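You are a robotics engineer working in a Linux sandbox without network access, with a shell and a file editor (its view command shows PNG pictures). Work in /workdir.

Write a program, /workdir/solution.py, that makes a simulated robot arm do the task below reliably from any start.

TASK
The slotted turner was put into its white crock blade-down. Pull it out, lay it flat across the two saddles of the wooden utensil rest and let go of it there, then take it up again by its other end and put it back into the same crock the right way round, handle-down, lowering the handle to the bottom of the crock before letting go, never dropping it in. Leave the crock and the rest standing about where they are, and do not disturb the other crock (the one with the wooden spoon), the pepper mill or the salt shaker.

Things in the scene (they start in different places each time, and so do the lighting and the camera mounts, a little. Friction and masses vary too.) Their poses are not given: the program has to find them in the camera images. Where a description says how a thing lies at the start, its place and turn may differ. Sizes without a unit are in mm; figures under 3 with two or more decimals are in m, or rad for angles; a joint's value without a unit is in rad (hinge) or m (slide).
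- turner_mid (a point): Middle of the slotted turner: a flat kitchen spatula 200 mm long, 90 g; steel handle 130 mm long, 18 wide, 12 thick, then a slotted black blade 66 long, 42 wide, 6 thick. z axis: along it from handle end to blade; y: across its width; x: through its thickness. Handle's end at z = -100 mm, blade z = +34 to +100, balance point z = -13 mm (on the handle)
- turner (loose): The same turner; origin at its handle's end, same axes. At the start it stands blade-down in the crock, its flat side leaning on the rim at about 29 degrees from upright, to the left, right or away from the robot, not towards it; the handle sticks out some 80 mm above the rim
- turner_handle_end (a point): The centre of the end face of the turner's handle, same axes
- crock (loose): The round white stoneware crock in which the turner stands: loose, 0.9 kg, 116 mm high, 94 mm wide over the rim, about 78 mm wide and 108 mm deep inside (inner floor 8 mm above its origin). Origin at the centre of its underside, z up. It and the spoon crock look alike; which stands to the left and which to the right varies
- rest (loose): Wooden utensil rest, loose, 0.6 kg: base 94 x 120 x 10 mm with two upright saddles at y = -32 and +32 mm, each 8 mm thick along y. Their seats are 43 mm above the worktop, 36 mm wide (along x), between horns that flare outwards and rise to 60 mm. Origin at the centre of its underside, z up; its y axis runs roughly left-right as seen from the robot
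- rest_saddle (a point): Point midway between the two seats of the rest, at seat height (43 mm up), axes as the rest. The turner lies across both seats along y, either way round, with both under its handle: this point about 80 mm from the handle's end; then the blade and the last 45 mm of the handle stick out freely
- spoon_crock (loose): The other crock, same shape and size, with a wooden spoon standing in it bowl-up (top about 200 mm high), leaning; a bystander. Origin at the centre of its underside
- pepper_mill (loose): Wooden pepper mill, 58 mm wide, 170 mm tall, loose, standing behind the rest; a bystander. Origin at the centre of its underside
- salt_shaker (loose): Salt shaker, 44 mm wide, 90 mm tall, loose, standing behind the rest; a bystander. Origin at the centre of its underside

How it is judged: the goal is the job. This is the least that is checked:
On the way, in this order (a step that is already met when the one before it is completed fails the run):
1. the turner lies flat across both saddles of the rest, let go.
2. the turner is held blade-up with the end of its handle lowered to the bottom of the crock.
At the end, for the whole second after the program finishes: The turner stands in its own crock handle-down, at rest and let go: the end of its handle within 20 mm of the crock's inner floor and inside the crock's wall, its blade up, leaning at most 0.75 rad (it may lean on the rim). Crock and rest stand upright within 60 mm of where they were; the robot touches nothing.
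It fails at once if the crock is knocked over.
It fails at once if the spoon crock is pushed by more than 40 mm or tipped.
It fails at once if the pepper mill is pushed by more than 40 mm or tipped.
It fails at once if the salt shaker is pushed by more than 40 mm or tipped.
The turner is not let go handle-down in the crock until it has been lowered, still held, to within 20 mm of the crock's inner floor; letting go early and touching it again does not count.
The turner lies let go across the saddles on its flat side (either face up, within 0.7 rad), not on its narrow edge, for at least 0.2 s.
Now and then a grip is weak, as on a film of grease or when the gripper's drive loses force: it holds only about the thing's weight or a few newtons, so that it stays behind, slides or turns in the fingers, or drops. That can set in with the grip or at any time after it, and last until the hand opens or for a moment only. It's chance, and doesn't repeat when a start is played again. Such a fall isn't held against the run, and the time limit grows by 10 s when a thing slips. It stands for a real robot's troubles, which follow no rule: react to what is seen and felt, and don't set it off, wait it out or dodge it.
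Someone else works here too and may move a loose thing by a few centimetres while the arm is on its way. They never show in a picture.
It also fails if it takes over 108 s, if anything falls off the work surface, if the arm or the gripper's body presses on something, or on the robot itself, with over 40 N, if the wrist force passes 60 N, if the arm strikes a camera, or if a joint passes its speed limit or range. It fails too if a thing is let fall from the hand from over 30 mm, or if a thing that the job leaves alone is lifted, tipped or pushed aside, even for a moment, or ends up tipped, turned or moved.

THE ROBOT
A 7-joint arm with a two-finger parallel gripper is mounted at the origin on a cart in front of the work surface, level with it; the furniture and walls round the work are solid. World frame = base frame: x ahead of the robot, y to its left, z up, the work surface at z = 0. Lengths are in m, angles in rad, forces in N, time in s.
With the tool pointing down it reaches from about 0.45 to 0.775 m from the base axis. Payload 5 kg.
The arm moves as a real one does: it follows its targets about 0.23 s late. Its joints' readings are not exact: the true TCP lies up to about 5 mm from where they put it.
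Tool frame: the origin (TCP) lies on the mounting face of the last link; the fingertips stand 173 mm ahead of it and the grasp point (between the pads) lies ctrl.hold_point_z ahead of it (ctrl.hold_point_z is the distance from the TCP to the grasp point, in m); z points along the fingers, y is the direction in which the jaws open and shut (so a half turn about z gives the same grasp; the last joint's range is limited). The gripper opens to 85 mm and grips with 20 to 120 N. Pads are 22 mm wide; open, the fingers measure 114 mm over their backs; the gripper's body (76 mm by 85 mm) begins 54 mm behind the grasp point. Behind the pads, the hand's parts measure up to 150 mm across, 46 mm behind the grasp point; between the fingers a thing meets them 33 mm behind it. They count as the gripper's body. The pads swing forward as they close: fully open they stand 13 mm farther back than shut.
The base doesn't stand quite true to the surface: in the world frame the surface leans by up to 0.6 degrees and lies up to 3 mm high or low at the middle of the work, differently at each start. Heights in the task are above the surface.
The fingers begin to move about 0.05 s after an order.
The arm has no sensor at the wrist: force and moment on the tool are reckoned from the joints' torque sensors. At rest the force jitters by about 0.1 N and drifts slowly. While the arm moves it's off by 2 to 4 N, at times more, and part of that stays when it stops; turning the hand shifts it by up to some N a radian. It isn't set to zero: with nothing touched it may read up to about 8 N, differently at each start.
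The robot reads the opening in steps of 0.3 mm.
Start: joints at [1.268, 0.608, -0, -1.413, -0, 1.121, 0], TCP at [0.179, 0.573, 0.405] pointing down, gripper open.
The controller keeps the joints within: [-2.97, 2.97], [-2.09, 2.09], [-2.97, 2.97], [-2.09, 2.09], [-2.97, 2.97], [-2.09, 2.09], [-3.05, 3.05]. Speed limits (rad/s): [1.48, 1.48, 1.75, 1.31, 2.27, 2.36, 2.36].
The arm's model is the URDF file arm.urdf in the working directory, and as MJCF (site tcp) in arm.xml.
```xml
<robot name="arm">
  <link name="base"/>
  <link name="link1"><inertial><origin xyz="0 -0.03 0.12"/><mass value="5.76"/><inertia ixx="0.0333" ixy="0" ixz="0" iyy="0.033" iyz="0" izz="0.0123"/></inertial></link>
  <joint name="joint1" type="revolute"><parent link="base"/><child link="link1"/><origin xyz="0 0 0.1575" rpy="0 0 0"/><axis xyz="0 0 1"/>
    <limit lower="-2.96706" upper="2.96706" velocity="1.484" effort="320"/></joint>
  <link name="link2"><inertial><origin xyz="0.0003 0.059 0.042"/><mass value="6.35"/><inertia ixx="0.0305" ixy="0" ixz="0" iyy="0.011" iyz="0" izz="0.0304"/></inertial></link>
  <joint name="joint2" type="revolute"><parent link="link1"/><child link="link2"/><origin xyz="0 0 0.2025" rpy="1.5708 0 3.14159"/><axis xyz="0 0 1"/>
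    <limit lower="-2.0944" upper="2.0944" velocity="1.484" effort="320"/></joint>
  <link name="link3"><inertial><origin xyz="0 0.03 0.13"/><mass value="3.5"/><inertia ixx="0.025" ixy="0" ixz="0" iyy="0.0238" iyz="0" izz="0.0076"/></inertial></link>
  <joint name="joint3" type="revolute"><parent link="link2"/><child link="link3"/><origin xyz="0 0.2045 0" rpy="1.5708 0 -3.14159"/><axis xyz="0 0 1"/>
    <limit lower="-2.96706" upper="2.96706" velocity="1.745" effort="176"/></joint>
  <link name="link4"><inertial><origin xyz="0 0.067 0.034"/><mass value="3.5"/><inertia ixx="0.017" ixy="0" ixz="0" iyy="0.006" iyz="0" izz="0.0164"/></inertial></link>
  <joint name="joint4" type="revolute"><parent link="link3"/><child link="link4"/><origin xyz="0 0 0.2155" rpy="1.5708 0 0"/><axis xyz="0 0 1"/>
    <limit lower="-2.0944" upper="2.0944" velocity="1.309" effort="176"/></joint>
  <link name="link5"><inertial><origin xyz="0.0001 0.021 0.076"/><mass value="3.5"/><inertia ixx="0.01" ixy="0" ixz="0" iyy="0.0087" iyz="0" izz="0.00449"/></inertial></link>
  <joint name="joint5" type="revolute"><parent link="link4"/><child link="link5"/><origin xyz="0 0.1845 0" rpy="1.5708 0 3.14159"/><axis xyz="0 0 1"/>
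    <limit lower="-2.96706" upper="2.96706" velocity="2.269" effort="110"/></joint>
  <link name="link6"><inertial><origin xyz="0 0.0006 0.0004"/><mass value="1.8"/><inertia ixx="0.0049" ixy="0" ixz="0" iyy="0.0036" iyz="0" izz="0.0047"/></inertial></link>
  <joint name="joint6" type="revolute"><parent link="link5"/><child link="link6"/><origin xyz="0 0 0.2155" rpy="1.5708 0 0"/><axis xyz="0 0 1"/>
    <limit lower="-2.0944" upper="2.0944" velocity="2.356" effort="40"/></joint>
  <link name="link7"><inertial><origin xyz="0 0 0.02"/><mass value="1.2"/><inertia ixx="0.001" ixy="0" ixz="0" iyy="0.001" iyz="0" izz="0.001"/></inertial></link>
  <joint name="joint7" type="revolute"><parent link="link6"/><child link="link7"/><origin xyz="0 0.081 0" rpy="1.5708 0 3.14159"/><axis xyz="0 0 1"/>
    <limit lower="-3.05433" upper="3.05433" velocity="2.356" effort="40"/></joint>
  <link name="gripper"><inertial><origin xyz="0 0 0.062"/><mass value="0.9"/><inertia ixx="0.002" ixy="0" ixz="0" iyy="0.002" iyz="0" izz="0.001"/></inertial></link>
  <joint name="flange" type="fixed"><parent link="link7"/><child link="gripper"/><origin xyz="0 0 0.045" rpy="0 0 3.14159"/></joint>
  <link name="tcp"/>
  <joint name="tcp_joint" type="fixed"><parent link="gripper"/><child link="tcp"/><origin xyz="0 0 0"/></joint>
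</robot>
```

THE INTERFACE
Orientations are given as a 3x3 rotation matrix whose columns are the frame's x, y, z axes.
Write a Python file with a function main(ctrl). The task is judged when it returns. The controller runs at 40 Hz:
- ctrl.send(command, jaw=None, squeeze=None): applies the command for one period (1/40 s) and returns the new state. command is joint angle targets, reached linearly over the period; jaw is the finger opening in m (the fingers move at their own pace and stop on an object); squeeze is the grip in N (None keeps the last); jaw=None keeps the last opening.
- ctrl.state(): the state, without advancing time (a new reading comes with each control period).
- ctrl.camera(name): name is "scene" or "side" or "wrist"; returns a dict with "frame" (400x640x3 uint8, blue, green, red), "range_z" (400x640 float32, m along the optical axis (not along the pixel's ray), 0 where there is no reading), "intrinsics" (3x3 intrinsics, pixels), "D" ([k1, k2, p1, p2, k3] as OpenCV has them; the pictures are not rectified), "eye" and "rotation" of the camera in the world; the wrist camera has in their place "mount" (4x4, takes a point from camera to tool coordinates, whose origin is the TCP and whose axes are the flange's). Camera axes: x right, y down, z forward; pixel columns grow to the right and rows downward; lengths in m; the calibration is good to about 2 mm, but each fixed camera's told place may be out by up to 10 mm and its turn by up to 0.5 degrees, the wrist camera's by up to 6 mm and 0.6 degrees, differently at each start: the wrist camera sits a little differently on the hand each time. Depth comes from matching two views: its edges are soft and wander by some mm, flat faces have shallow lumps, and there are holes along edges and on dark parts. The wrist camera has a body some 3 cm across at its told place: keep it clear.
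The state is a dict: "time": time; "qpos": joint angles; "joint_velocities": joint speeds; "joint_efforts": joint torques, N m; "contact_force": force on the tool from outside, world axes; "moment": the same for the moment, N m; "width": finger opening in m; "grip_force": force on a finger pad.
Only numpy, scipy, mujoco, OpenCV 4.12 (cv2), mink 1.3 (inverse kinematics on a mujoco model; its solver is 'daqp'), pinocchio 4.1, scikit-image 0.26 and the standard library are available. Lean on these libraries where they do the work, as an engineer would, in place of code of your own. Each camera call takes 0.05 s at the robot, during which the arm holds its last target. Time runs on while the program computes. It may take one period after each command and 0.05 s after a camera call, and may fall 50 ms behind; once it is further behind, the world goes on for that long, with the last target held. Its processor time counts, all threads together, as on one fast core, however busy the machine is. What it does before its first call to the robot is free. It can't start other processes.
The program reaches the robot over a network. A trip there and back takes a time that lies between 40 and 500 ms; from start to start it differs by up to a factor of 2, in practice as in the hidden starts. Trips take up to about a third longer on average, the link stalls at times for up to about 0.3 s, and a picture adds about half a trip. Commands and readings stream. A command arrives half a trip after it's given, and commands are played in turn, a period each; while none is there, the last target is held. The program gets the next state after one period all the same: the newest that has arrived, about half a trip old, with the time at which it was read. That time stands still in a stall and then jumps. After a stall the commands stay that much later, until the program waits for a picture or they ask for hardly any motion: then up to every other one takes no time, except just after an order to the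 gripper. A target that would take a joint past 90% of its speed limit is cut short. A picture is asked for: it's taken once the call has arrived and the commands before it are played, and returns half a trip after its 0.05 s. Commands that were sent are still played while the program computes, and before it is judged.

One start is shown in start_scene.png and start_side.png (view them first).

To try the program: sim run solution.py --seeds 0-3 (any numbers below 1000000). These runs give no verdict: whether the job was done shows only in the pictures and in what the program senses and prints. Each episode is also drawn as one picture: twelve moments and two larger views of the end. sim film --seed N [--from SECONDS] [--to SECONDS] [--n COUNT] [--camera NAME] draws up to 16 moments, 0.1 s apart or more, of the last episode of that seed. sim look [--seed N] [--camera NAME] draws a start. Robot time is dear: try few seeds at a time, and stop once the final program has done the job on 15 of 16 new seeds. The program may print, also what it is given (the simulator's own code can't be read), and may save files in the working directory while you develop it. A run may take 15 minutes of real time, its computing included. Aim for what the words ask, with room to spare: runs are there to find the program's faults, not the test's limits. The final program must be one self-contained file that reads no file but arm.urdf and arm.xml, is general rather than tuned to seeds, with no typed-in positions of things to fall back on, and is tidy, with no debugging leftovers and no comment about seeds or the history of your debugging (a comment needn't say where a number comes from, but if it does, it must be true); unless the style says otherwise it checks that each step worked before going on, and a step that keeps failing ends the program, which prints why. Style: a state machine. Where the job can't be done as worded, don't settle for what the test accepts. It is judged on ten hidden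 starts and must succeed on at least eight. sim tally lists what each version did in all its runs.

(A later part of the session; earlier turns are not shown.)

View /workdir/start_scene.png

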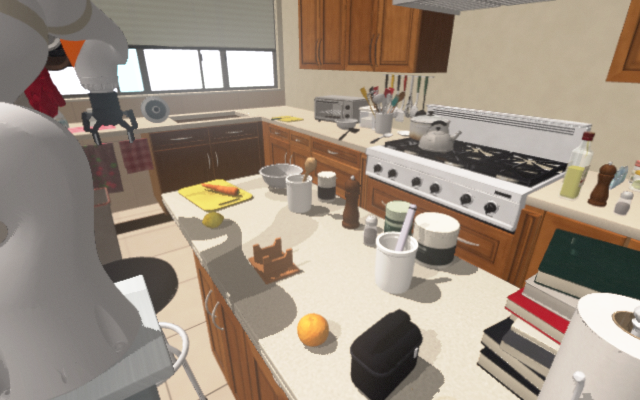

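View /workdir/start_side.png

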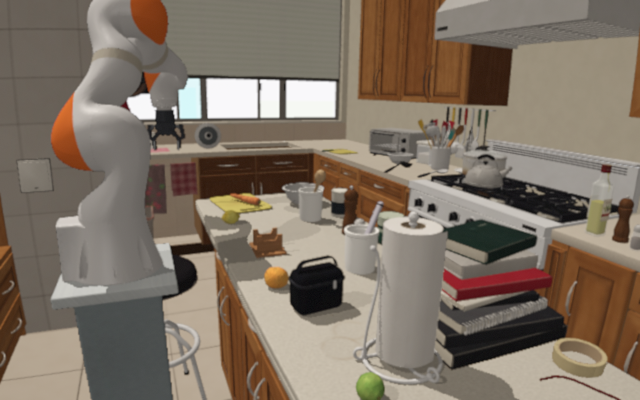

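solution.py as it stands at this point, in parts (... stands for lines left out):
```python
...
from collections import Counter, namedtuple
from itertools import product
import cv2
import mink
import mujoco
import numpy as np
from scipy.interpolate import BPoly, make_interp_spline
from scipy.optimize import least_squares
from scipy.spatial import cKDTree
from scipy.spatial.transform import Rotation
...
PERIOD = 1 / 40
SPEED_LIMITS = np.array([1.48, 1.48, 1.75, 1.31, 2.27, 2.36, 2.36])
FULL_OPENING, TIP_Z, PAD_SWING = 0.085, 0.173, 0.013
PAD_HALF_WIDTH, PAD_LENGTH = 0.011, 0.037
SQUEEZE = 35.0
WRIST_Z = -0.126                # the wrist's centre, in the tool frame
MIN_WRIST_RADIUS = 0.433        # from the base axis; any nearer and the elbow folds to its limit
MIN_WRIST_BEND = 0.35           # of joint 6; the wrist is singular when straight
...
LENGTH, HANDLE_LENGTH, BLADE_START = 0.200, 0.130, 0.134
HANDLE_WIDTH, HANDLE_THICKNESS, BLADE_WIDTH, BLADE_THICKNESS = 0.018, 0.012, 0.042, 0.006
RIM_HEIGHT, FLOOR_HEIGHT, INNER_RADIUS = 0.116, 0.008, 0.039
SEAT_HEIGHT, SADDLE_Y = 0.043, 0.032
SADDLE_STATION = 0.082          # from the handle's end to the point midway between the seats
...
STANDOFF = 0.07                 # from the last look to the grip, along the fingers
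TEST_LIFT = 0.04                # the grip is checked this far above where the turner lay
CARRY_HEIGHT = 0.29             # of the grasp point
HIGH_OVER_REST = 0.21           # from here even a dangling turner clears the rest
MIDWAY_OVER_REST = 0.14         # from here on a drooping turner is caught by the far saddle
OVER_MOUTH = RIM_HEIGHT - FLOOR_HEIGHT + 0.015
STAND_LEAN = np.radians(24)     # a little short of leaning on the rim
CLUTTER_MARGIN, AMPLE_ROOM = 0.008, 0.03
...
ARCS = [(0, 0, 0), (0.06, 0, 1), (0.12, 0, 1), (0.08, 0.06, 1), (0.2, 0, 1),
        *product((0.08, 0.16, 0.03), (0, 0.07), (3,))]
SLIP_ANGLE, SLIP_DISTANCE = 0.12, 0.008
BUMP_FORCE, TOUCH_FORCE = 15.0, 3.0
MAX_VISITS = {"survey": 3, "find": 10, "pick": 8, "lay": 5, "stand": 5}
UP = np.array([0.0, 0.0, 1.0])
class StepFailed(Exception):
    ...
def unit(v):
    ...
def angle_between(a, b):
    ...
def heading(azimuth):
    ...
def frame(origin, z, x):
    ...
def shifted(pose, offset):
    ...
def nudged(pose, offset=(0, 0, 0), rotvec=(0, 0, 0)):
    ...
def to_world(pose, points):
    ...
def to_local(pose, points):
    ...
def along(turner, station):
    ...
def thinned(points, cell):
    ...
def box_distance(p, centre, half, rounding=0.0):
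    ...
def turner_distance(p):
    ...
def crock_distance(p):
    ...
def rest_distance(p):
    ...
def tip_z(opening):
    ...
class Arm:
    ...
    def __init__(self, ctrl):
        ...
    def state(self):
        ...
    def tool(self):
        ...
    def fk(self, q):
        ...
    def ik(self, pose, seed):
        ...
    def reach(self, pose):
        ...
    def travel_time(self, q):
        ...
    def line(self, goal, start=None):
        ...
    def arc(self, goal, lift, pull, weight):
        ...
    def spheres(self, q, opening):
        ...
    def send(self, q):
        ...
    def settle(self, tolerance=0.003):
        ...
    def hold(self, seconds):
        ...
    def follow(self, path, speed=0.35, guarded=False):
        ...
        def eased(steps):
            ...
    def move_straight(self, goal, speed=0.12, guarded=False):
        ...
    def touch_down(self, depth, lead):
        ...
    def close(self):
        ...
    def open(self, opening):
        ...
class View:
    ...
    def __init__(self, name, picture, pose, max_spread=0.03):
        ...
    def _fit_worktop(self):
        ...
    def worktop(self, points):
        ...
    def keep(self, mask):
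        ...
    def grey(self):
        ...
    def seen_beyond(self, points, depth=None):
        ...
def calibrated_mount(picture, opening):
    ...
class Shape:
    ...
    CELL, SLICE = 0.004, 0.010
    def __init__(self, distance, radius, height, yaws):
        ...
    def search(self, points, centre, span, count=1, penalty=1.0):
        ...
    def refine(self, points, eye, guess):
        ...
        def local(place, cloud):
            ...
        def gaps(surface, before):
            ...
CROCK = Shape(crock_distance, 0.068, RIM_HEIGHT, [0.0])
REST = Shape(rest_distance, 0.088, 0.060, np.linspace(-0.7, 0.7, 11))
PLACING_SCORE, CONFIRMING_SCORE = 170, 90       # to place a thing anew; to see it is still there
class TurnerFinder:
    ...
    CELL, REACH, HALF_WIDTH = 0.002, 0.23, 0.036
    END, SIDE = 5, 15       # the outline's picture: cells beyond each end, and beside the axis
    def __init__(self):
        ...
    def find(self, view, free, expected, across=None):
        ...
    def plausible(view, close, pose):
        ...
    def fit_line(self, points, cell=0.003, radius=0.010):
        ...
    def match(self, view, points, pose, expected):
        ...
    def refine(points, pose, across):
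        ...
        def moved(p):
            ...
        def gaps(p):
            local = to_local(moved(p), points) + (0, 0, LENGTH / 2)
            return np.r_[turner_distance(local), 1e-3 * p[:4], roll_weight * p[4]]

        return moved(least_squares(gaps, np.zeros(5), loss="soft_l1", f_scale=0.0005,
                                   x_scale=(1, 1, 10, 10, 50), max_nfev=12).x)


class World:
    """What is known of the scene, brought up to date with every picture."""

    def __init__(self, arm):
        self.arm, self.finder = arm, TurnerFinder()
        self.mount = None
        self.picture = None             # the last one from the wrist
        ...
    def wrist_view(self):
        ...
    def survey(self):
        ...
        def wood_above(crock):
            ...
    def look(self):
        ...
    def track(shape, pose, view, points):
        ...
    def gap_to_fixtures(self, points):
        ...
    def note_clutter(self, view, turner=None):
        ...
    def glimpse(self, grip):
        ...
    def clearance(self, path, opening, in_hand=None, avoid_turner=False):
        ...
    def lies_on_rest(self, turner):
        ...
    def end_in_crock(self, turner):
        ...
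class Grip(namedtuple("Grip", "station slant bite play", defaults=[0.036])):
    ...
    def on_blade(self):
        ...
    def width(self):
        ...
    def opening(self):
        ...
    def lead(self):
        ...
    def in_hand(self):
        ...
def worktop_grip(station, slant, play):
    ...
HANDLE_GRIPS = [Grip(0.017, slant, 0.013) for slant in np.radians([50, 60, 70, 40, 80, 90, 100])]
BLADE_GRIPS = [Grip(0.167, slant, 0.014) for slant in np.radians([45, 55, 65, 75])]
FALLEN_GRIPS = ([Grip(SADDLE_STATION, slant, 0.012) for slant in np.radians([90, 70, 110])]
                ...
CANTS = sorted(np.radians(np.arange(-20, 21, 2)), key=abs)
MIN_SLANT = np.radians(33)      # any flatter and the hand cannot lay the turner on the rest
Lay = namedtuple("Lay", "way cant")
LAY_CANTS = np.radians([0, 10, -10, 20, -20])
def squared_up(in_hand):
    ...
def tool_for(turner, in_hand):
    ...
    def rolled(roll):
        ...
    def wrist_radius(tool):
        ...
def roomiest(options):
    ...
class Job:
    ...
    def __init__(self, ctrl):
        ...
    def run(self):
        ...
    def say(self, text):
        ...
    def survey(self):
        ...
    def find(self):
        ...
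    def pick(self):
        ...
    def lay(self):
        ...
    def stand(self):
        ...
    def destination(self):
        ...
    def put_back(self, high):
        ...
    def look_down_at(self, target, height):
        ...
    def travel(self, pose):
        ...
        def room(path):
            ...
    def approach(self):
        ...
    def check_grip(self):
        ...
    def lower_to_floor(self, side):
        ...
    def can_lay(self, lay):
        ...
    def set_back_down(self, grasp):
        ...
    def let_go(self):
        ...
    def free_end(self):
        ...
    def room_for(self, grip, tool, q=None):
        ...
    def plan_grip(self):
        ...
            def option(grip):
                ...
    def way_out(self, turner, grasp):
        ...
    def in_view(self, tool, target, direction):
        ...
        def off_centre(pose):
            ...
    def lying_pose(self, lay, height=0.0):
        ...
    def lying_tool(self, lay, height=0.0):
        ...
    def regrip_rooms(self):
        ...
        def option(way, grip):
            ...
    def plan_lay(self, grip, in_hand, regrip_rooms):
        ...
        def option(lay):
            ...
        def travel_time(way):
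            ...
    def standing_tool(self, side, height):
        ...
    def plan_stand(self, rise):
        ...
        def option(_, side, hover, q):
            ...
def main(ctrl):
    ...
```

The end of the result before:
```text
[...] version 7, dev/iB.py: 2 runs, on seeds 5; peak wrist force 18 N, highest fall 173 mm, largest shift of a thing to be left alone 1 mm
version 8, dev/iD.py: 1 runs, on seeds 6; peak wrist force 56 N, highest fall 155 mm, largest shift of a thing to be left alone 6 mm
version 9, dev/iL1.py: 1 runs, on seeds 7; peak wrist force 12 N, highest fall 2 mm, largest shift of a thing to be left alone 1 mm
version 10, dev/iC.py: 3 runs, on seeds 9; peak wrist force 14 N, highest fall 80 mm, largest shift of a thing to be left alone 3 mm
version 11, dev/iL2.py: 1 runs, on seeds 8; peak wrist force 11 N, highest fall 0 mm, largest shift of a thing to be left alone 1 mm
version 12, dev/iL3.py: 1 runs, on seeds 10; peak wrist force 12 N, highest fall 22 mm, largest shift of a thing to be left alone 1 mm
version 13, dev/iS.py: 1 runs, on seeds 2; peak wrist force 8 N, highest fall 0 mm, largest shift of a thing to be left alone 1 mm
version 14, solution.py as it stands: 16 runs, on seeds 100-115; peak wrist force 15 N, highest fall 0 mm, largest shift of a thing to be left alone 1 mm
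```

```bash
cd /workdir && sim film --seed 110 --from 5 --to 16.5 --n 12 --camera wrist; sed -n 880,1050p solution.py
```

```bash
cd /workdir && grep -n "class World" solution.py; sed -n '/^class World/,/^class Job/p' solution.py
```

```text
picture: /workdir/pics/part_3_110.png
    Where the wrist would come too near the base, the hand is canted about the turner's axis."""
    to_tool = np.linalg.inv(in_hand)

    def rolled(roll):
        return nudged(turner, rotvec=(0, 0, roll)) @ to_tool

    def wrist_radius(tool):
        wrists = to_world(tool, np.outer([WRIST_Z, WRIST_Z - STANDOFF], UP))
        return min(np.hypot(*wrists[:, :2].T).min(), MIN_WRIST_RADIUS)

    face = min((0, np.pi), key=lambda roll: rolled(roll)[2, 2])
    if wrist_radius(rolled(face)) == MIN_WRIST_RADIUS:
        return rolled(face)
    return max((rolled(face + cant) for cant in CANTS), key=wrist_radius)


def roomiest(options):
    """Of (room, choice) pairs in order of preference, the first with ample room or else the one
    with clearly the most; (0, None) if none has any."""
    best = 0.0, None
    for room, choice in options:
        if room > best[0] + (0 if best[1] is None else 0.004):
            best = room, choice
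        if best[0] >= AMPLE_ROOM:
            break
    return best


class Job:
    """The state machine. Each state is a method that returns the name of the next one."""

    def __init__(self, ctrl):
        self.arm = Arm(ctrl)
        self.world = World(self.arm)
        self.grip = None
        self.slipped = False        # the turner has moved in the present grip
        self.laid = False           # it has been seen lying on the rest, let go
        self.lowered = False        # it was let go handle-down on the crock's floor

    def run(self):
        state, visits = "survey", Counter()
        while state != "done":
            visits[state] += 1
            if visits[state] > MAX_VISITS[state]:
                self.say(f"giving up: {state} has been tried {MAX_VISITS[state]} times")
                return
            self.say(state)
            try:
                state = getattr(self, state)()
            except StepFailed as reason:
                self.say(f"{state} failed: {reason}")
                if self.world.in_hand is None:
                    state = "survey" if state == "survey" else "find"
                elif state == "pick":
                    state = self.destination()
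        self.say("done: the turner stands handle-down in its crock")

    def say(self, text):
        print(f"{self.arm.state['time']:6.1f} s  {text}")

    # ------------------------------------------------------------------------ states

    def survey(self):
        """Find the rest, the obstacles, and the crock in which the turner stands."""
        world = self.world
        world.crock = None
        crocks = world.survey()
        middle = np.mean([pose[:3, 3] for pose in (world.rest, *crocks[:2])], axis=0)
        self.look_down_at(middle + 0.03 * unit(middle), 0.56)
        if not world.rest_seen:
            raise StepFailed("the rest is not where the scene camera suggested")
        for crock in crocks:
            world.crock = crock
            turner = self.look_down_at(crock[:3, 3] + RIM_HEIGHT * UP, 0.46)
            if world.crock_seen and turner is not None and world.end_in_crock(turner)[0]:
                return "pick"
            world.crock = None
            world.look()        # note this one among the obstacles
        raise StepFailed("found no crock with the turner in it")

    def find(self):
        """See where the turner is now that the hand is empty, and what remains to be done."""
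        world = self.world
        last_seen = world.turner
        if world.look() is None:
            crock, rest = world.crock[:3, 3], world.rest[:3, 3]
            places = [rest + share * (crock - rest) for share in (0.5, 1.0, 0.0, -0.6, 1.5)]
            if last_seen is not None:
                places.insert(0, along(last_seen, LENGTH / 2))
            if not any(self.look_down_at(place, 0.5) is not None for place in places):
                raise StepFailed("the turner is nowhere to be seen")
        self.laid = self.laid or world.lies_on_rest(world.turner)
        end, height = world.end_in_crock(world.turner)
        if self.laid and self.lowered and end == "handle" and height < 0.015:
            return "done"
        self.lowered = False
        return "pick"

    def pick(self):
        """Grip the turner, lift it a little to see that the grip holds, then lift it clear."""
        arm, world = self.arm, self.world
        self.grip, grasp = self.approach()
        arm.move_straight(grasp, 0.08, guarded=True)
        arm.close()
        if abs(arm.state["width"] - self.grip.width) > 0.004:
            self.let_go()
            raise StepFailed("the jaws did not close across the turner's width")
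        if arm.state["grip_force"] < SQUEEZE / 2:
            self.let_go()
            raise StepFailed("the grip is weak")
        way_out = self.way_out(world.turner, grasp)
        world.in_hand, self.slipped = self.grip.in_hand(), False
        arm.move_straight(shifted(grasp, TEST_LIFT * unit(way_out)), 0.08)
        self.check_grip()
        if self.slipped:
            self.set_back_down(grasp)
            raise StepFailed("the turner slipped in the fingers")
        arm.move_straight(shifted(grasp, way_out), 0.2)
        return self.destination()

    def lay(self):
        """Lay the turner across the saddles and let go, checking the grip on the way down."""
        arm, world = self.arm, self.world
        _, lay = self.plan_lay(self.grip, world.in_hand, self.regrip_rooms())
        if lay is None:
            raise StepFailed("no room to lay the turner on the rest")
        high = self.in_view(self.lying_tool(lay, HIGH_OVER_REST),
                            world.rest[:3, 3] + SEAT_HEIGHT * UP, world.rest[:3, 1])
        self.travel(high)
        self.check_grip()
        if not self.can_lay(lay):
            return self.put_back(high)
        arm.move_straight(self.lying_tool(lay, MIDWAY_OVER_REST), 0.2)
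        self.check_grip()
        if not self.can_lay(lay):
            return self.put_back(high)
        for _ in range(3):
            arm.move_straight(self.lying_tool(lay, TEST_LIFT), 0.15)
            expected, held = world.rest, world.in_hand
            droop = self.check_grip()
            if droop > 0.6:
                return self.put_back(high)
            if droop > SLIP_ANGLE:
                world.in_hand = held        # it leans on the rest and levels as the hand sinks
            if world.rest_seen and np.linalg.norm((world.rest - expected)[:3, 3]) < 0.012:
                break
        else:
            raise StepFailed("the rest is not seen in one place twice running")
        low_edge = HANDLE_WIDTH / 2 * abs(arm.tool[2, 1])
        arm.move_straight(self.lying_tool(lay, 0.004 + low_edge), 0.04, droop <= SLIP_ANGLE)
        # Held between the saddles, the turner cannot give by tilting: the contact is stiffer.
        lead = 0.0008 if self.grip.station == SADDLE_STATION else 0.0013
        if not arm.touch_down(0.007 + low_edge, lead):
            self.check_grip()
            if not world.lies_on_rest(arm.tool @ world.in_hand):
                arm.move_straight(shifted(arm.tool, MIDWAY_OVER_REST * UP))
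                raise StepFailed("the turner did not come down on the saddles")
        self.let_go()
        return "find"

    def stand(self):
        """Lower the turner's free end to the floor of the crock and let go."""
        arm, world = self.arm, self.world
        for rise in (0.0, 0.0, 0.07, 0.07):
            side, hover = self.plan_stand(rise)
            self.travel(hover)
            if self.check_grip() < SLIP_ANGLE and world.crock_seen:
                break
        else:
            raise StepFailed("the crock is not seen, or the turner keeps swinging")
        for _ in range(3):
```

```text
631:class World:
class World:
    """What is known of the scene, brought up to date with every picture."""

    def __init__(self, arm):
        self.arm, self.finder = arm, TurnerFinder()
        self.mount = None
        self.picture = None             # the last one from the wrist
        self.crock = self.rest = None
        self.crock_seen = self.rest_seen = False        # in the last wrist picture
        self.turner = None              # its pose, while it lies somewhere
        self.in_hand = None             # its pose in the tool frame, while it is held
        self.clutter = np.empty((0, 3))
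        self.clutter_tree = None
        self.plane = np.zeros(3)

    def wrist_view(self):
        """A picture from the settled arm, less the hand itself, and the tool's pose in it."""
        self.arm.settle()
        picture = self.picture = self.arm.ctrl.camera("wrist")
        tool, opening = self.arm.fk(self.arm.state["qpos"]), self.arm.state["width"]
        view = View("wrist", picture, tool @ self.mount)
        x, y, z = to_local(tool, view.points).T
        fingers = (z < tip_z(opening) + 0.012) & (np.abs(y) > opening / 2 - 0.0015) & (x < 0.015)
        view.keep(~fingers & (z > 0.13) & (view.heights > -0.02))
        return view, tool

    def survey(self):
        """Place the rest and the clutter roughly; the likely crocks, the turner's first."""
        self.mount = calibrated_mount(self.arm.ctrl.camera("wrist"), self.arm.state["width"])
        picture = self.arm.ctrl.camera("scene")
        view = View("scene", picture, frame(picture["eye"], *picture["rotation"].T[[2, 0]]))
        distance = np.hypot(*view.points[:, :2].T)
        view.keep((distance > 0.3) & (distance < 1.05) & (view.heights > -0.02))
        _, centres, radii = self.arm.spheres(self.arm.q, FULL_OPENING)
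        gaps, nearest = cKDTree(centres).query(view.points, distance_upper_bound=0.15)
        view.keep(gaps > np.r_[radii, 0][nearest] + 0.05)
        view.points[:, 2], view.plane = view.heights, np.zeros(3)
        ahead = view.points[(view.points[:, 0] > 0) & (np.hypot(*view.points[:, :2].T) < 0.81)]
        centre = np.median(ahead[:, :2], axis=0)
        _, x, y, yaw = REST.search(ahead, centre, 0.4)[0]
        self.rest = frame((x, y, 0), UP, heading(yaw))
        crocks = [frame((x, y, 0), UP, heading(0))
                  for _, x, y, _ in CROCK.search(ahead, (x, y), 0.45, count=3)]
        self.note_clutter(view)
        coloured = view.points[~view.grey() & (view.heights > RIM_HEIGHT + 0.015)]

        def wood_above(crock):
            return (np.hypot(*to_local(crock, coloured)[:, :2].T) < 0.09).sum()

        return sorted(crocks[:2], key=wood_above) + crocks[2:]

    def look(self):
        """Update the crock, the rest and the clutter; the turner's pose if it is in view."""
        view, tool = self.wrist_view()
        self.plane = view.plane
        points = np.c_[view.points[::2, :2], view.heights[::2]]
        if self.in_hand is not None:
            held = tool @ self.in_hand
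            points = points[turner_distance(to_local(held, view.points[::2])) > 0.008]
        self.crock, self.crock_seen = self.track(CROCK, self.crock, view, points)
        self.rest, self.rest_seen = self.track(REST, self.rest, view, points)

        view.keep(view.heights > 0.004)
        view.keep(self.gap_to_fixtures(view.points) > 0.004)
        if self.in_hand is None:
            expected = np.zeros(3) if self.turner is None else self.turner[:3, 2]
            turner = self.turner = self.finder.find(view, view.grey(), expected)
        else:
            local = to_local(tool, view.points)
            near = ((np.abs(local[:, 1]) < 0.035)
                    & (np.linalg.norm(local - self.arm.grasp_point, axis=1) < LENGTH))
            # The free end stays on the same side of the hand, however the turner may swing.
            outward = np.array([0.5, 0, 0.87])
            expected = tool[:3, :3] @ outward * (self.in_hand[:3, 2] @ outward)
            midway = near & (np.abs(local[:, 1]) < 0.011)
            turner = self.finder.find(view, midway & view.grey(), expected, across=tool[:3, 1])
            view.keep(~near)
            grasp_point = to_world(tool, self.arm.grasp_point)
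            if turner is not None and turner_distance(to_local(turner, grasp_point)) > 0.022:
                turner = None
        self.note_clutter(view, turner)
        return turner

    @staticmethod
    def track(shape, pose, view, points):
        """A thing's pose, looked for near the last one, and whether it was seen."""
        if pose is None:
            return None, False
        span = 0.07
        points = points[(np.abs(points[:, :2] - pose[:2, 3]) < span + shape.radius).all(1)]
        if (points[:, 2] > 0.02).sum() < 80:
            return pose, False
        score, *guess = shape.search(points, pose[:2, 3], span, penalty=0.2)[0]
        if score > PLACING_SCORE:
            x, y, yaw = shape.refine(points, view.pose[:3, 3], np.array(guess))
            pose = frame((x, y, 0), UP, heading(yaw))
        elif score < CONFIRMING_SCORE or np.linalg.norm(guess[:2] - pose[:2, 3]) > 0.01:
            return pose, False
        return shifted(pose, (view.worktop(pose[:3, 3]) - pose[2, 3]) * UP), True

    def gap_to_fixtures(self, points):
        """Distance from each point to the nearer of crock and rest, up to 50 mm."""
        gaps = np.full(len(points), 0.05)
        for pose, distance in ((self.crock, crock_distance), (self.rest, rest_distance)):
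            if pose is not None:
                local = to_local(pose, points)
                near = (np.hypot(local[:, 0], local[:, 1]) < 0.13) & (local[:, 2] < 0.17)
                gaps[near] = np.minimum(gaps[near], distance(local[near]))
        return gaps

    def note_clutter(self, view, turner=None):
        """Add the view's points to the obstacles, and forget those it sees right through."""
        nearest = cv2.erode(view.depth, np.ones((5, 5), np.uint8))
        remembered = self.clutter[~(view.seen_beyond(self.clutter, nearest) > 0.012)]
        points = thinned(np.vstack([view.points[view.heights > 0.008][::2], remembered]), 0.008)
        points = points[self.gap_to_fixtures(points) > 0.02]
        if turner is not None:
            points = points[turner_distance(to_local(turner, points)) > 0.025]
        neighbours = cKDTree(points).query(points, k=4, distance_upper_bound=0.016)[0][:, -1]
        self.clutter = points[np.isfinite(neighbours)]
        self.clutter_tree = cKDTree(self.clutter)

    def glimpse(self, grip):
        """Rough pose in the hand of a turner that has swung until it is seen almost end-on.

        Its face is then a steep ramp in the depth picture; if even that is missing, it points
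        along the line of sight. Its near end shows between the pads."""
        tool, eye = self.arm.tool, self.mount[:3, 3]
        view = View("wrist", self.picture, tool @ self.mount, max_spread=10)
        view.keep(np.abs(to_local(tool, view.points)[:, 1]) < HANDLE_WIDTH / 3)
        view.keep((view.heights > 0.006) & (self.gap_to_fixtures(view.points) > 0.006))
        points = to_local(tool, view.points) * (1, 0, 1)
        pivot = along(grip.in_hand(), grip.station)
        distance = np.linalg.norm(points - pivot, axis=1)
        ramp = points[(distance > 0.015) & (distance < 0.12) & (points[:, 2] > pivot[2] - 0.01)]
        line = self.finder.fit_line(ramp, cell=0.001, radius=0.003) if len(ramp) > 100 else None
        if line is None:
            centre, direction = pivot, unit((pivot - eye) * (1, 0, 1))
        else:
            centre, direction = line
            direction = direction * np.sign(direction @ (centre - pivot))
            normal = np.cross((0, 1, 0), direction)
            centre = centre - np.sign(normal @ (eye - centre)) * HANDLE_THICKNESS / 2 * normal
        off_axis = np.linalg.norm(np.cross(points - centre, direction), axis=1)
        between = points[(off_axis < 0.009) & ((points[:, 2] > 0.118) | (points[:, 0] > 0.025))]
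        near = np.percentile(between @ direction, 2) if len(between) > 50 else pivot @ direction
        near_end = centre + (near - centre @ direction) * direction
        origin = near_end + LENGTH * direction if grip.on_blade else near_end
        return frame(origin, grip.lead * direction, np.cross((0, 1, 0), direction))

    def clearance(self, path, opening, in_hand=None, avoid_turner=False):
        """Least room along a path: (to the clutter, to the worktop and the things handled)."""
        centres, radii = [], []
        for q in path:
            tool, more, sizes = self.arm.spheres(q, opening)
            centres.append(more)
            radii.append(sizes)
            if in_hand is not None:
                stations = np.linspace(0.005, LENGTH - 0.015, 13)
                centres.append(along(tool @ in_hand, stations[:, None]))
                radii.append(np.where(stations < HANDLE_LENGTH, HANDLE_WIDTH, BLADE_WIDTH) / 2)
        centres, radii = np.vstack(centres), np.concatenate(radii)
        clutter = self.clutter_tree.query(centres, distance_upper_bound=0.16)[0] - radii
        gaps = [centres[:, 2] - centres[:, :2] @ self.plane[:2] - self.plane[2]]
        for pose, distance in ((self.crock, crock_distance), (self.rest, rest_distance),
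                               (self.turner if avoid_turner else None, turner_distance)):
            if pose is not None:
                gaps.append(distance(to_local(pose, centres)) - 0.002)
        return clutter.min(), (np.min(gaps, axis=0) - radii).min()

    def lies_on_rest(self, turner):
        """Whether the turner lies flat with both seats under its handle."""
        turner = np.linalg.inv(self.rest) @ turner
        if abs(turner[1, 2]) < 0.9 or abs(turner[2, 0]) < 0.85:
            return False
        stations = (np.array([-SADDLE_Y, SADDLE_Y]) - turner[1, 3]) / turner[1, 2]
        seats = along(turner, stations[:, None]) - (0, 0, SEAT_HEIGHT + HANDLE_THICKNESS / 2)
        return bool((np.abs(seats[:, [0, 2]]) < (0.014, 0.0045)).all()
                    and stations.min() > 0.02 and stations.max() < HANDLE_LENGTH)

    def end_in_crock(self, turner):
        """Which end of the turner is down in the crock ("handle", "blade" or None), how high."""
        for name, station in (("handle", 0), ("blade", LENGTH)):
            x, y, z = to_local(self.crock, along(turner, station))
            if np.hypot(x, y) < INNER_RADIUS + 0.006 and z < RIM_HEIGHT - 0.02:
                return name, z - FLOOR_HEIGHT
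        return None, None


# ---------------------------------------------------------------------------- the job

class Grip(namedtuple("Grip", "station slant bite play", defaults=[0.036])):
    """A way to hold the turner: where along it, at what angle between the fingers and its
    length, how far the fingertips reach past its axis, and how much wider the jaws open."""

    @property
    def on_blade(self):
        return self.station > BLADE_START

    @property
    def width(self):
        return BLADE_WIDTH if self.on_blade else HANDLE_WIDTH

    @property
    def opening(self):
        return self.width + self.play

    @property
    def lead(self):
        """+1 if the blade points away from the hand, -1 if the handle does."""
        return -1 if self.on_blade else 1

    def in_hand(self):
        """The turner's pose in the tool frame."""
        axis = self.lead * np.array([np.sin(self.slant), 0, np.cos(self.slant)])
        origin = (tip_z(self.width) - self.bite) * UP - self.station * axis
        return frame(origin, axis, np.cross((0, 1, 0), axis))


def worktop_grip(station, slant, play):
    """A shallow grip, in which the pads stop just short of the surface the turner lies on."""
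    depth = HANDLE_THICKNESS / 2 - 0.002 - PAD_HALF_WIDTH * abs(np.cos(slant))
    return Grip(station, slant, depth / np.sin(slant), play)


# In order of preference. The fallen grips are for a turner that has slipped out of the hand.
HANDLE_GRIPS = [Grip(0.017, slant, 0.013) for slant in np.radians([50, 60, 70, 40, 80, 90, 100])]
BLADE_GRIPS = [Grip(0.167, slant, 0.014) for slant in np.radians([45, 55, 65, 75])]
FALLEN_GRIPS = ([Grip(SADDLE_STATION, slant, 0.012) for slant in np.radians([90, 70, 110])]
                + [worktop_grip(station, slant, play) for play, station, slant in product(
                    (0.030, 0.016), (SADDLE_STATION, 0.022, 0.160), np.radians([90, 70]))])
CANTS = sorted(np.radians(np.arange(-20, 21, 2)), key=abs)
MIN_SLANT = np.radians(33)      # any flatter and the hand cannot lay the turner on the rest


# Which way along the rest's y axis the blade points, and the turner's roll as it is let go.
Lay = namedtuple("Lay", "way cant")
LAY_CANTS = np.radians([0, 10, -10, 20, -20])


def squared_up(in_hand):
    """The turner's pose in the hand, brought into the plane midway between the pads."""
    axis = unit(in_hand[:3, 2] * (1, 0, 1))
    return frame(in_hand[:3, 3] * (1, 0, 1), axis, np.cross((0, 1, 0), axis))


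def tool_for(turner, in_hand):
    """The tool pose that gives the turner this pose, with the face up that keeps the hand high.

    Where the wrist would come too near the base, the hand is canted about the turner's axis."""
    to_tool = np.linalg.inv(in_hand)

    def rolled(roll):
        return nudged(turner, rotvec=(0, 0, roll)) @ to_tool

    def wrist_radius(tool):
        wrists = to_world(tool, np.outer([WRIST_Z, WRIST_Z - STANDOFF], UP))
        return min(np.hypot(*wrists[:, :2].T).min(), MIN_WRIST_RADIUS)

    face = min((0, np.pi), key=lambda roll: rolled(roll)[2, 2])
    if wrist_radius(rolled(face)) == MIN_WRIST_RADIUS:
        return rolled(face)
    return max((rolled(face + cant) for cant in CANTS), key=wrist_radius)


def roomiest(options):
    """Of (room, choice) pairs in order of preference, the first with ample room or else the one
    with clearly the most; (0, None) if none has any."""
    best = 0.0, None
    for room, choice in options:
        if room > best[0] + (0 if best[1] is None else 0.004):
            best = room, choice
        if best[0] >= AMPLE_ROOM:
            break
    return best


class Job:
```

View /workdir/pics/part_3_110.png

```bash
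cd /workdir && cat dev/rec.py; cat dev/mock.py; ls dev pics | head -100
```

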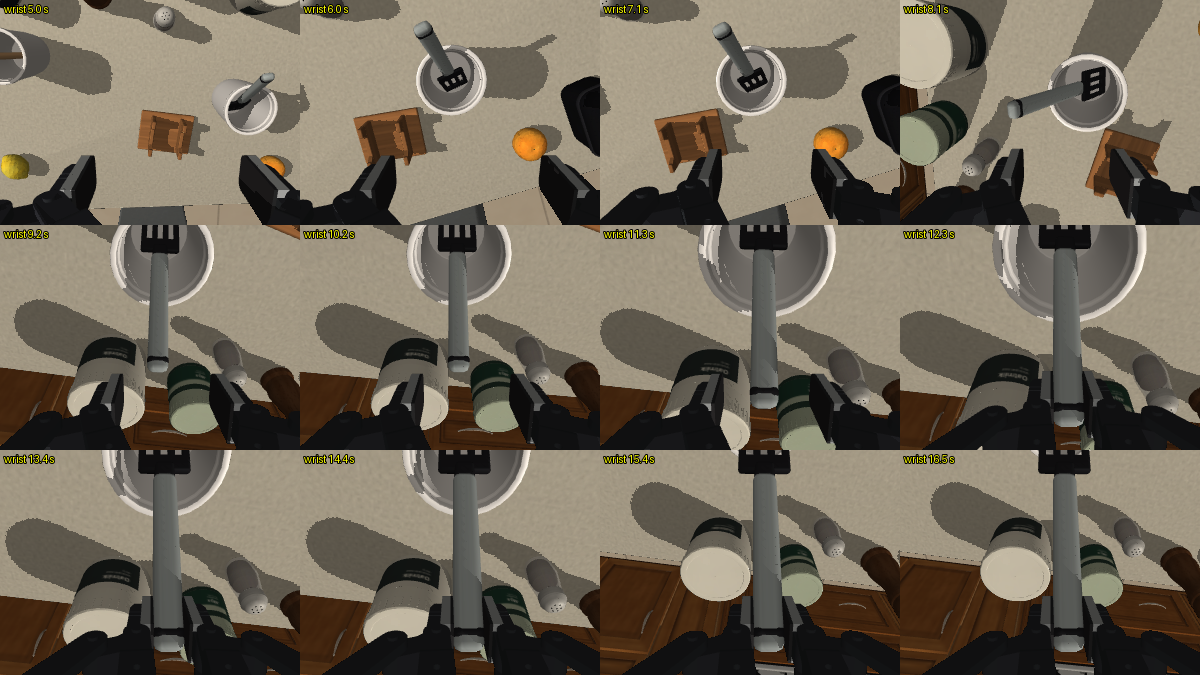

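```text
"""Runs solution.py with recording (development only)."""
import sys, pickle, os, time, numpy as np
sys.path.insert(0,'/workdir')
import solution as S
np.set_printoptions(precision=1,suppress=True,linewidth=170)
class Rec:
    def __init__(s,c): s.c=c; s.hold_point_z=c.hold_point_z; s.log=[]; s.last=None; s.hook=None
    def state(s): return s.c.state()
    def send(s,q,jaw=None,squeeze=None):
        if s.hook: jaw,squeeze=s.hook(q,jaw,squeeze)
        r=s.c.send(q,jaw=jaw,squeeze=squeeze); s.log.append((np.array(q),jaw,r)); return r
    def camera(s,n):
        p=s.c.camera(n); s.last=(n,p,s.c.state()); s.pics.append(s.last); return p
def run(ctrl,setup=None):
    r=Rec(ctrl); r.pics=[]; looks=[]; job=S.Job(r); w=job.world; a=job.arm
    scores=[]
    os_=S.Shape.search
    def se(self,*k,**kw):
        o=os_(self,*k,**kw); scores.append(('C' if self is S.CROCK else 'R')+'%d'%o[0][0]); return o
    S.Shape.search=se
    ol=w.look
    def snap(): return {k:getattr(w,k) for k in ('mount','crock','rest','turner','in_hand','clutter','plane')}
    def look(*k,**kw):
        b=snap(); scores.clear(); T=ol(*k,**kw); st=r.last[2]
        looks.append(dict(pic=r.last[1],state=st,before=b,after=snap(),found=T,q=a.q))
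        t='None'
        if T is not None:
            if w.in_hand is not None:
                G=np.linalg.inv(a.tool)@T; d=G[:3,2]*job.grip.lead
                t='held a=%.1f yawy=%.1f gp=%s'%(np.degrees(np.arctan2(d[0],d[2])),np.degrees(d[1]),S.to_local(G,a.grasp_point)*1000)
            else: t='free o=%s ax=%s roll=%.2f'%(T[:3,3]*1000,np.round(T[:3,2],2).tolist(),T[2,1])
        print('   look %d t=%.1f'%(len(looks)-1,st['time']),scores,'C',None if w.crock is None else w.crock[:3,3]*1000,'R',w.rest[:3,3]*1000,'%.1f'%np.degrees(np.arctan2(w.rest[1,0],w.rest[0,0])),t,'w=%.1f g=%.0f'%(st['width']*1000,st['grip_force']))
        return T
    w.look=look
    ot=a.touch_down
    def td(*k,**kw):
        z=a.tool[2,3]; i=len(r.log); o=ot(*k,**kw); F=np.array([l[2]['contact_force'][2] for l in r.log[i:]]); F-=F[0]
        print('   touch',o,'after %.1f mm'%((z-a.tool[2,3])*1000),F[::4]); return o
    a.touch_down=td
    if setup: setup(job,r)
    try: job.run()
    finally:
        name='/workdir/dev/data/r_%.4f.pkl'%[p for p in r.pics if p[0]=='scene'][0][1]['eye'][0]
        print(name,job.grip); pickle.dump(dict(looks=looks[:22],log=r.log,scene=[p for p in r.pics if p[0]=='scene'],first=r.pics[0]),open(name,'wb'))
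def main(ctrl): run(ctrl)
"""Kinematic mock: true poses instead of pictures; finds planning failures over many layouts."""
import sys,os,io,contextlib,pickle,time; os.chdir('/workdir'); sys.path[:0]=['/workdir']
os.environ['OMP_NUM_THREADS']=os.environ['OPENBLAS_NUM_THREADS']='1'
import numpy as np, solution as S
from multiprocessing import Pool
np.set_printoptions(precision=3,suppress=True,linewidth=200)
def cyl(c,r,h):
    a,z=np.meshgrid(np.arange(0,6.28,.008/r),np.r_[np.arange(.01,h,.008),h]); return np.c_[c[0]+r*np.cos(a.ravel()),c[1]+r*np.sin(a.ravel()),z.ravel()]
def box(lo,hi):
    return np.stack(np.meshgrid(*[np.arange(a,b+.001,.012) for a,b in zip(lo,hi)]),-1).reshape(-1,3)
def layout(r):
    while True:
        rest=np.array([r.uniform(.42,.53),r.uniform(-.07,.07)]); s=r.choice([-1,1])
        cr=np.array([r.uniform(.55,.65),s*r.uniform(.17,.33)]); sp=np.array([r.uniform(.55,.65),-s*r.uniform(.17,.33)])
        mill=np.array([r.uniform(.66,.78),r.uniform(-.1,.1)]); salt=np.array([r.uniform(.65,.78),r.uniform(-.1,.1)])
        n=np.linalg.norm
        if min(n(rest-cr),n(rest-sp))>.185 and n(mill-salt)>.08 and min(n(mill-cr),n(mill-sp),n(salt-cr),n(salt-sp))>.13 and min(cr[1],sp[1])>-.29: break
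    u=S.heading(r.uniform(0,6.28)); ax=np.sin(.5)*u+np.cos(.5)*S.UP; foot=np.r_[sp,.01]-.03*u
    ball=r.normal(size=(300,3)); ball=ball/n(ball,axis=1)[:,None]*(.02,.02,.028)
    pts=[cyl(sp,.047,.116),foot+np.linspace(0,.17,30)[:,None]*ax,foot+.185*ax+ball,cyl(mill,.029,.17),cyl(salt,.022,.09),cyl((.79,-.23),.055,.11),cyl((.82,-.08),.04,.095),cyl((.81,.28),.033,.09),
         box((.37,-.43,.01),(.5,-.36,.125)),cyl((.39,-.27),.028,.06),cyl((.39,.27),.028,.05),cyl((.74,.47),.09,.07),box((.6,-.6,.01),(.85,-.48,.2))]
    az=r.choice([0,np.pi/2,-np.pi/2])+r.uniform(-.7,.7); u=S.heading(az); up=np.sin(.51)*u+np.cos(.51)*S.UP
    T=S.frame(np.r_[cr,.01]-.024*u+.2*up,-up,u)
    return S.frame((*rest,0),S.UP,S.heading(r.uniform(-.5,.5))),S.frame((*cr,0),S.UP,S.heading(0)),T,np.vstack(pts),sp
class Ctrl:
    hold_point_z=.1547
    def __init__(s): s.q=np.array([1.268,.608,0,-1.413,0,1.121,0]); s.t=0; s.w=.085; s.vmax=0; s.log=[]; s.job=None
    def state(s): return dict(time=s.t,qpos=s.q.copy(),width=s.w,grip_force=35,contact_force=np.zeros(3))
    def send(s,q,jaw=None,squeeze=None):
        s.vmax=max(s.vmax,(abs(q-s.q)*40/S.SPEED_LIMITS).max()); s.q=q.copy(); s.t+=.025
        s.w=jaw if jaw>0 else s.job.grip.width; s.log.append((s.q,s.w)); return s.state()
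def one(seed):
    r=np.random.default_rng(seed); rest,crock,T,pts,sp=layout(r); c=Ctrl(); j=c.job=S.Job(c); w=j.world; a=j.arm; true={'T':T,'drop':DROP and r.integers(2)+1}
    w.mount=pickle.load(open('dev/mount.pkl','rb')); w.clutter=pts; w.clutter_tree=S.cKDTree(pts)
    def survey(): w.rest=rest; return [crock,S.frame((*sp,0),S.UP,S.heading(0))]
    def look():
        c.t+=1.0; w.crock_seen=w.rest_seen=True
        if w.in_hand is not None: return a.tool@w.in_hand
        w.turner=true['T']; return w.turner
    w.survey=survey; w.look=look; ol=j.let_go; grips=[]
    def lg():
        X=a.tool@w.in_hand; true['T']=S.frame(X[:3,3],X[:3,2],S.UP); grips.append((round(j.grip.station*1000),round(np.degrees(j.grip.slant)))); ol()
    j.let_go=lg
    def td(depth,lead): a.send(a.ik(S.shifted(a.tool,-(depth-.003)*S.UP),a.q)); c.t+=2.5; return True
    a.touch_down=td
    if DROP:
        op=j.pick; n=[0]
        def pick():
            o=op(); n[0]+=1
            if n[0]==true['drop']:
                for _ in range(1000):
                    p=rest[:3,3]+r.uniform(-.4,.9)*(crock-rest)[:3,3]+np.r_[r.normal(size=2)*.04,.006]; ax=S.heading(r.uniform(0,6.28)); F=S.frame(p-.087*ax,ax,S.UP)
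                    line=S.along(F,np.linspace(0,.2,20)[:,None])
                    if w.gap_to_fixtures(line).min()>.012 and w.clutter_tree.query(line)[0].min()>.02: break
                true['T']=F; w.in_hand=None; w.turner=None; a.open(.06); grips.append(F[:2,3]+.087*ax[:2]); return 'find'
            return o
        j.pick=pick
    buf=io.StringIO(); t=time.process_time()
    with contextlib.redirect_stdout(buf): j.run()
    t=time.process_time()-t; out=buf.getvalue()
    cl=np.array([w.clearance([q],o) for q,o in c.log[::3]]).min(0)
    return seed,'done:' in out,[l[9:] for l in out.splitlines() if 'failed' in l],grips,cl,c.vmax,c.t,t,np.linalg.norm(sp-rest[:2,3])
DROP=len(sys.argv)>3
if __name__=='__main__':
    with Pool(4) as p: R=p.map(one,range(int(sys.argv[1]),int(sys.argv[2])))
    for x in R:
        if not x[1] or x[2] or x[4][0]<.012 or x[4][1]<-.001: print(x[0],x[1],set(x[2]),x[3],x[4],'%.3f'%x[8])
    print('ok',sum(x[1] for x in R),len(R),'clutter pct',np.percentile([x[4][0] for x in R],[0,2,5,10,25,50]),'v',max(x[5] for x in R),'t',np.percentile([x[6] for x in R],[50,100]),'cpu',np.percentile([x[7] for x in R],[50,100]))
    from collections import Counter; print(Counter(g for x in R for g in x[3] if isinstance(g,tuple)))
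dev:
a1.py
a2.py
a3.py
a4.py
a5.py
a6.py
data
ed.py
ends.py
iA.py
iB.py
iC.py
iD.py
iL1.py
iL2.py
iL3.py
iS.py
inj.py
m1.py
m2.py
mock.py
mount.pkl
o1
o2
o3
old
probe0.py
probe1.py
rec.py
rec_afar.py
replay.py
replay2.py
replay3.py
show.py
t.png
t1.png
t2.png
t_scene.py
u.py

pics:
film_14_0.png
film_17_1.png
film_17_2.png
film_17_3.png
film_18_4.png
film_19_5.png
film_20_6.png
film_21_4.png
film_22_5.png
film_23_7.png
film_24_8.png
film_25_9.png
film_26_10.png
film_27_9.png
film_30_11.png
film_30_12.png
film_30_13.png
film_31_9.png
film_32_2.png
film_36_100.png
film_36_101.png
film_36_102.png
film_36_103.png
film_3_0.png
film_3_1.png
film_42_104.png
film_42_105.png
film_42_106.png
film_42_107.png
film_42_108.png
film_42_109.png
film_48_110.png
film_48_111.png
film_48_112.png
film_48_113.png
film_48_114.png
film_48_115.png
look_1.png
look_2.png
look_3.png
look_4.png
look_5.png
part_0_5.png
part_1_6.png
part_2_7.png
part_3_110.png
```

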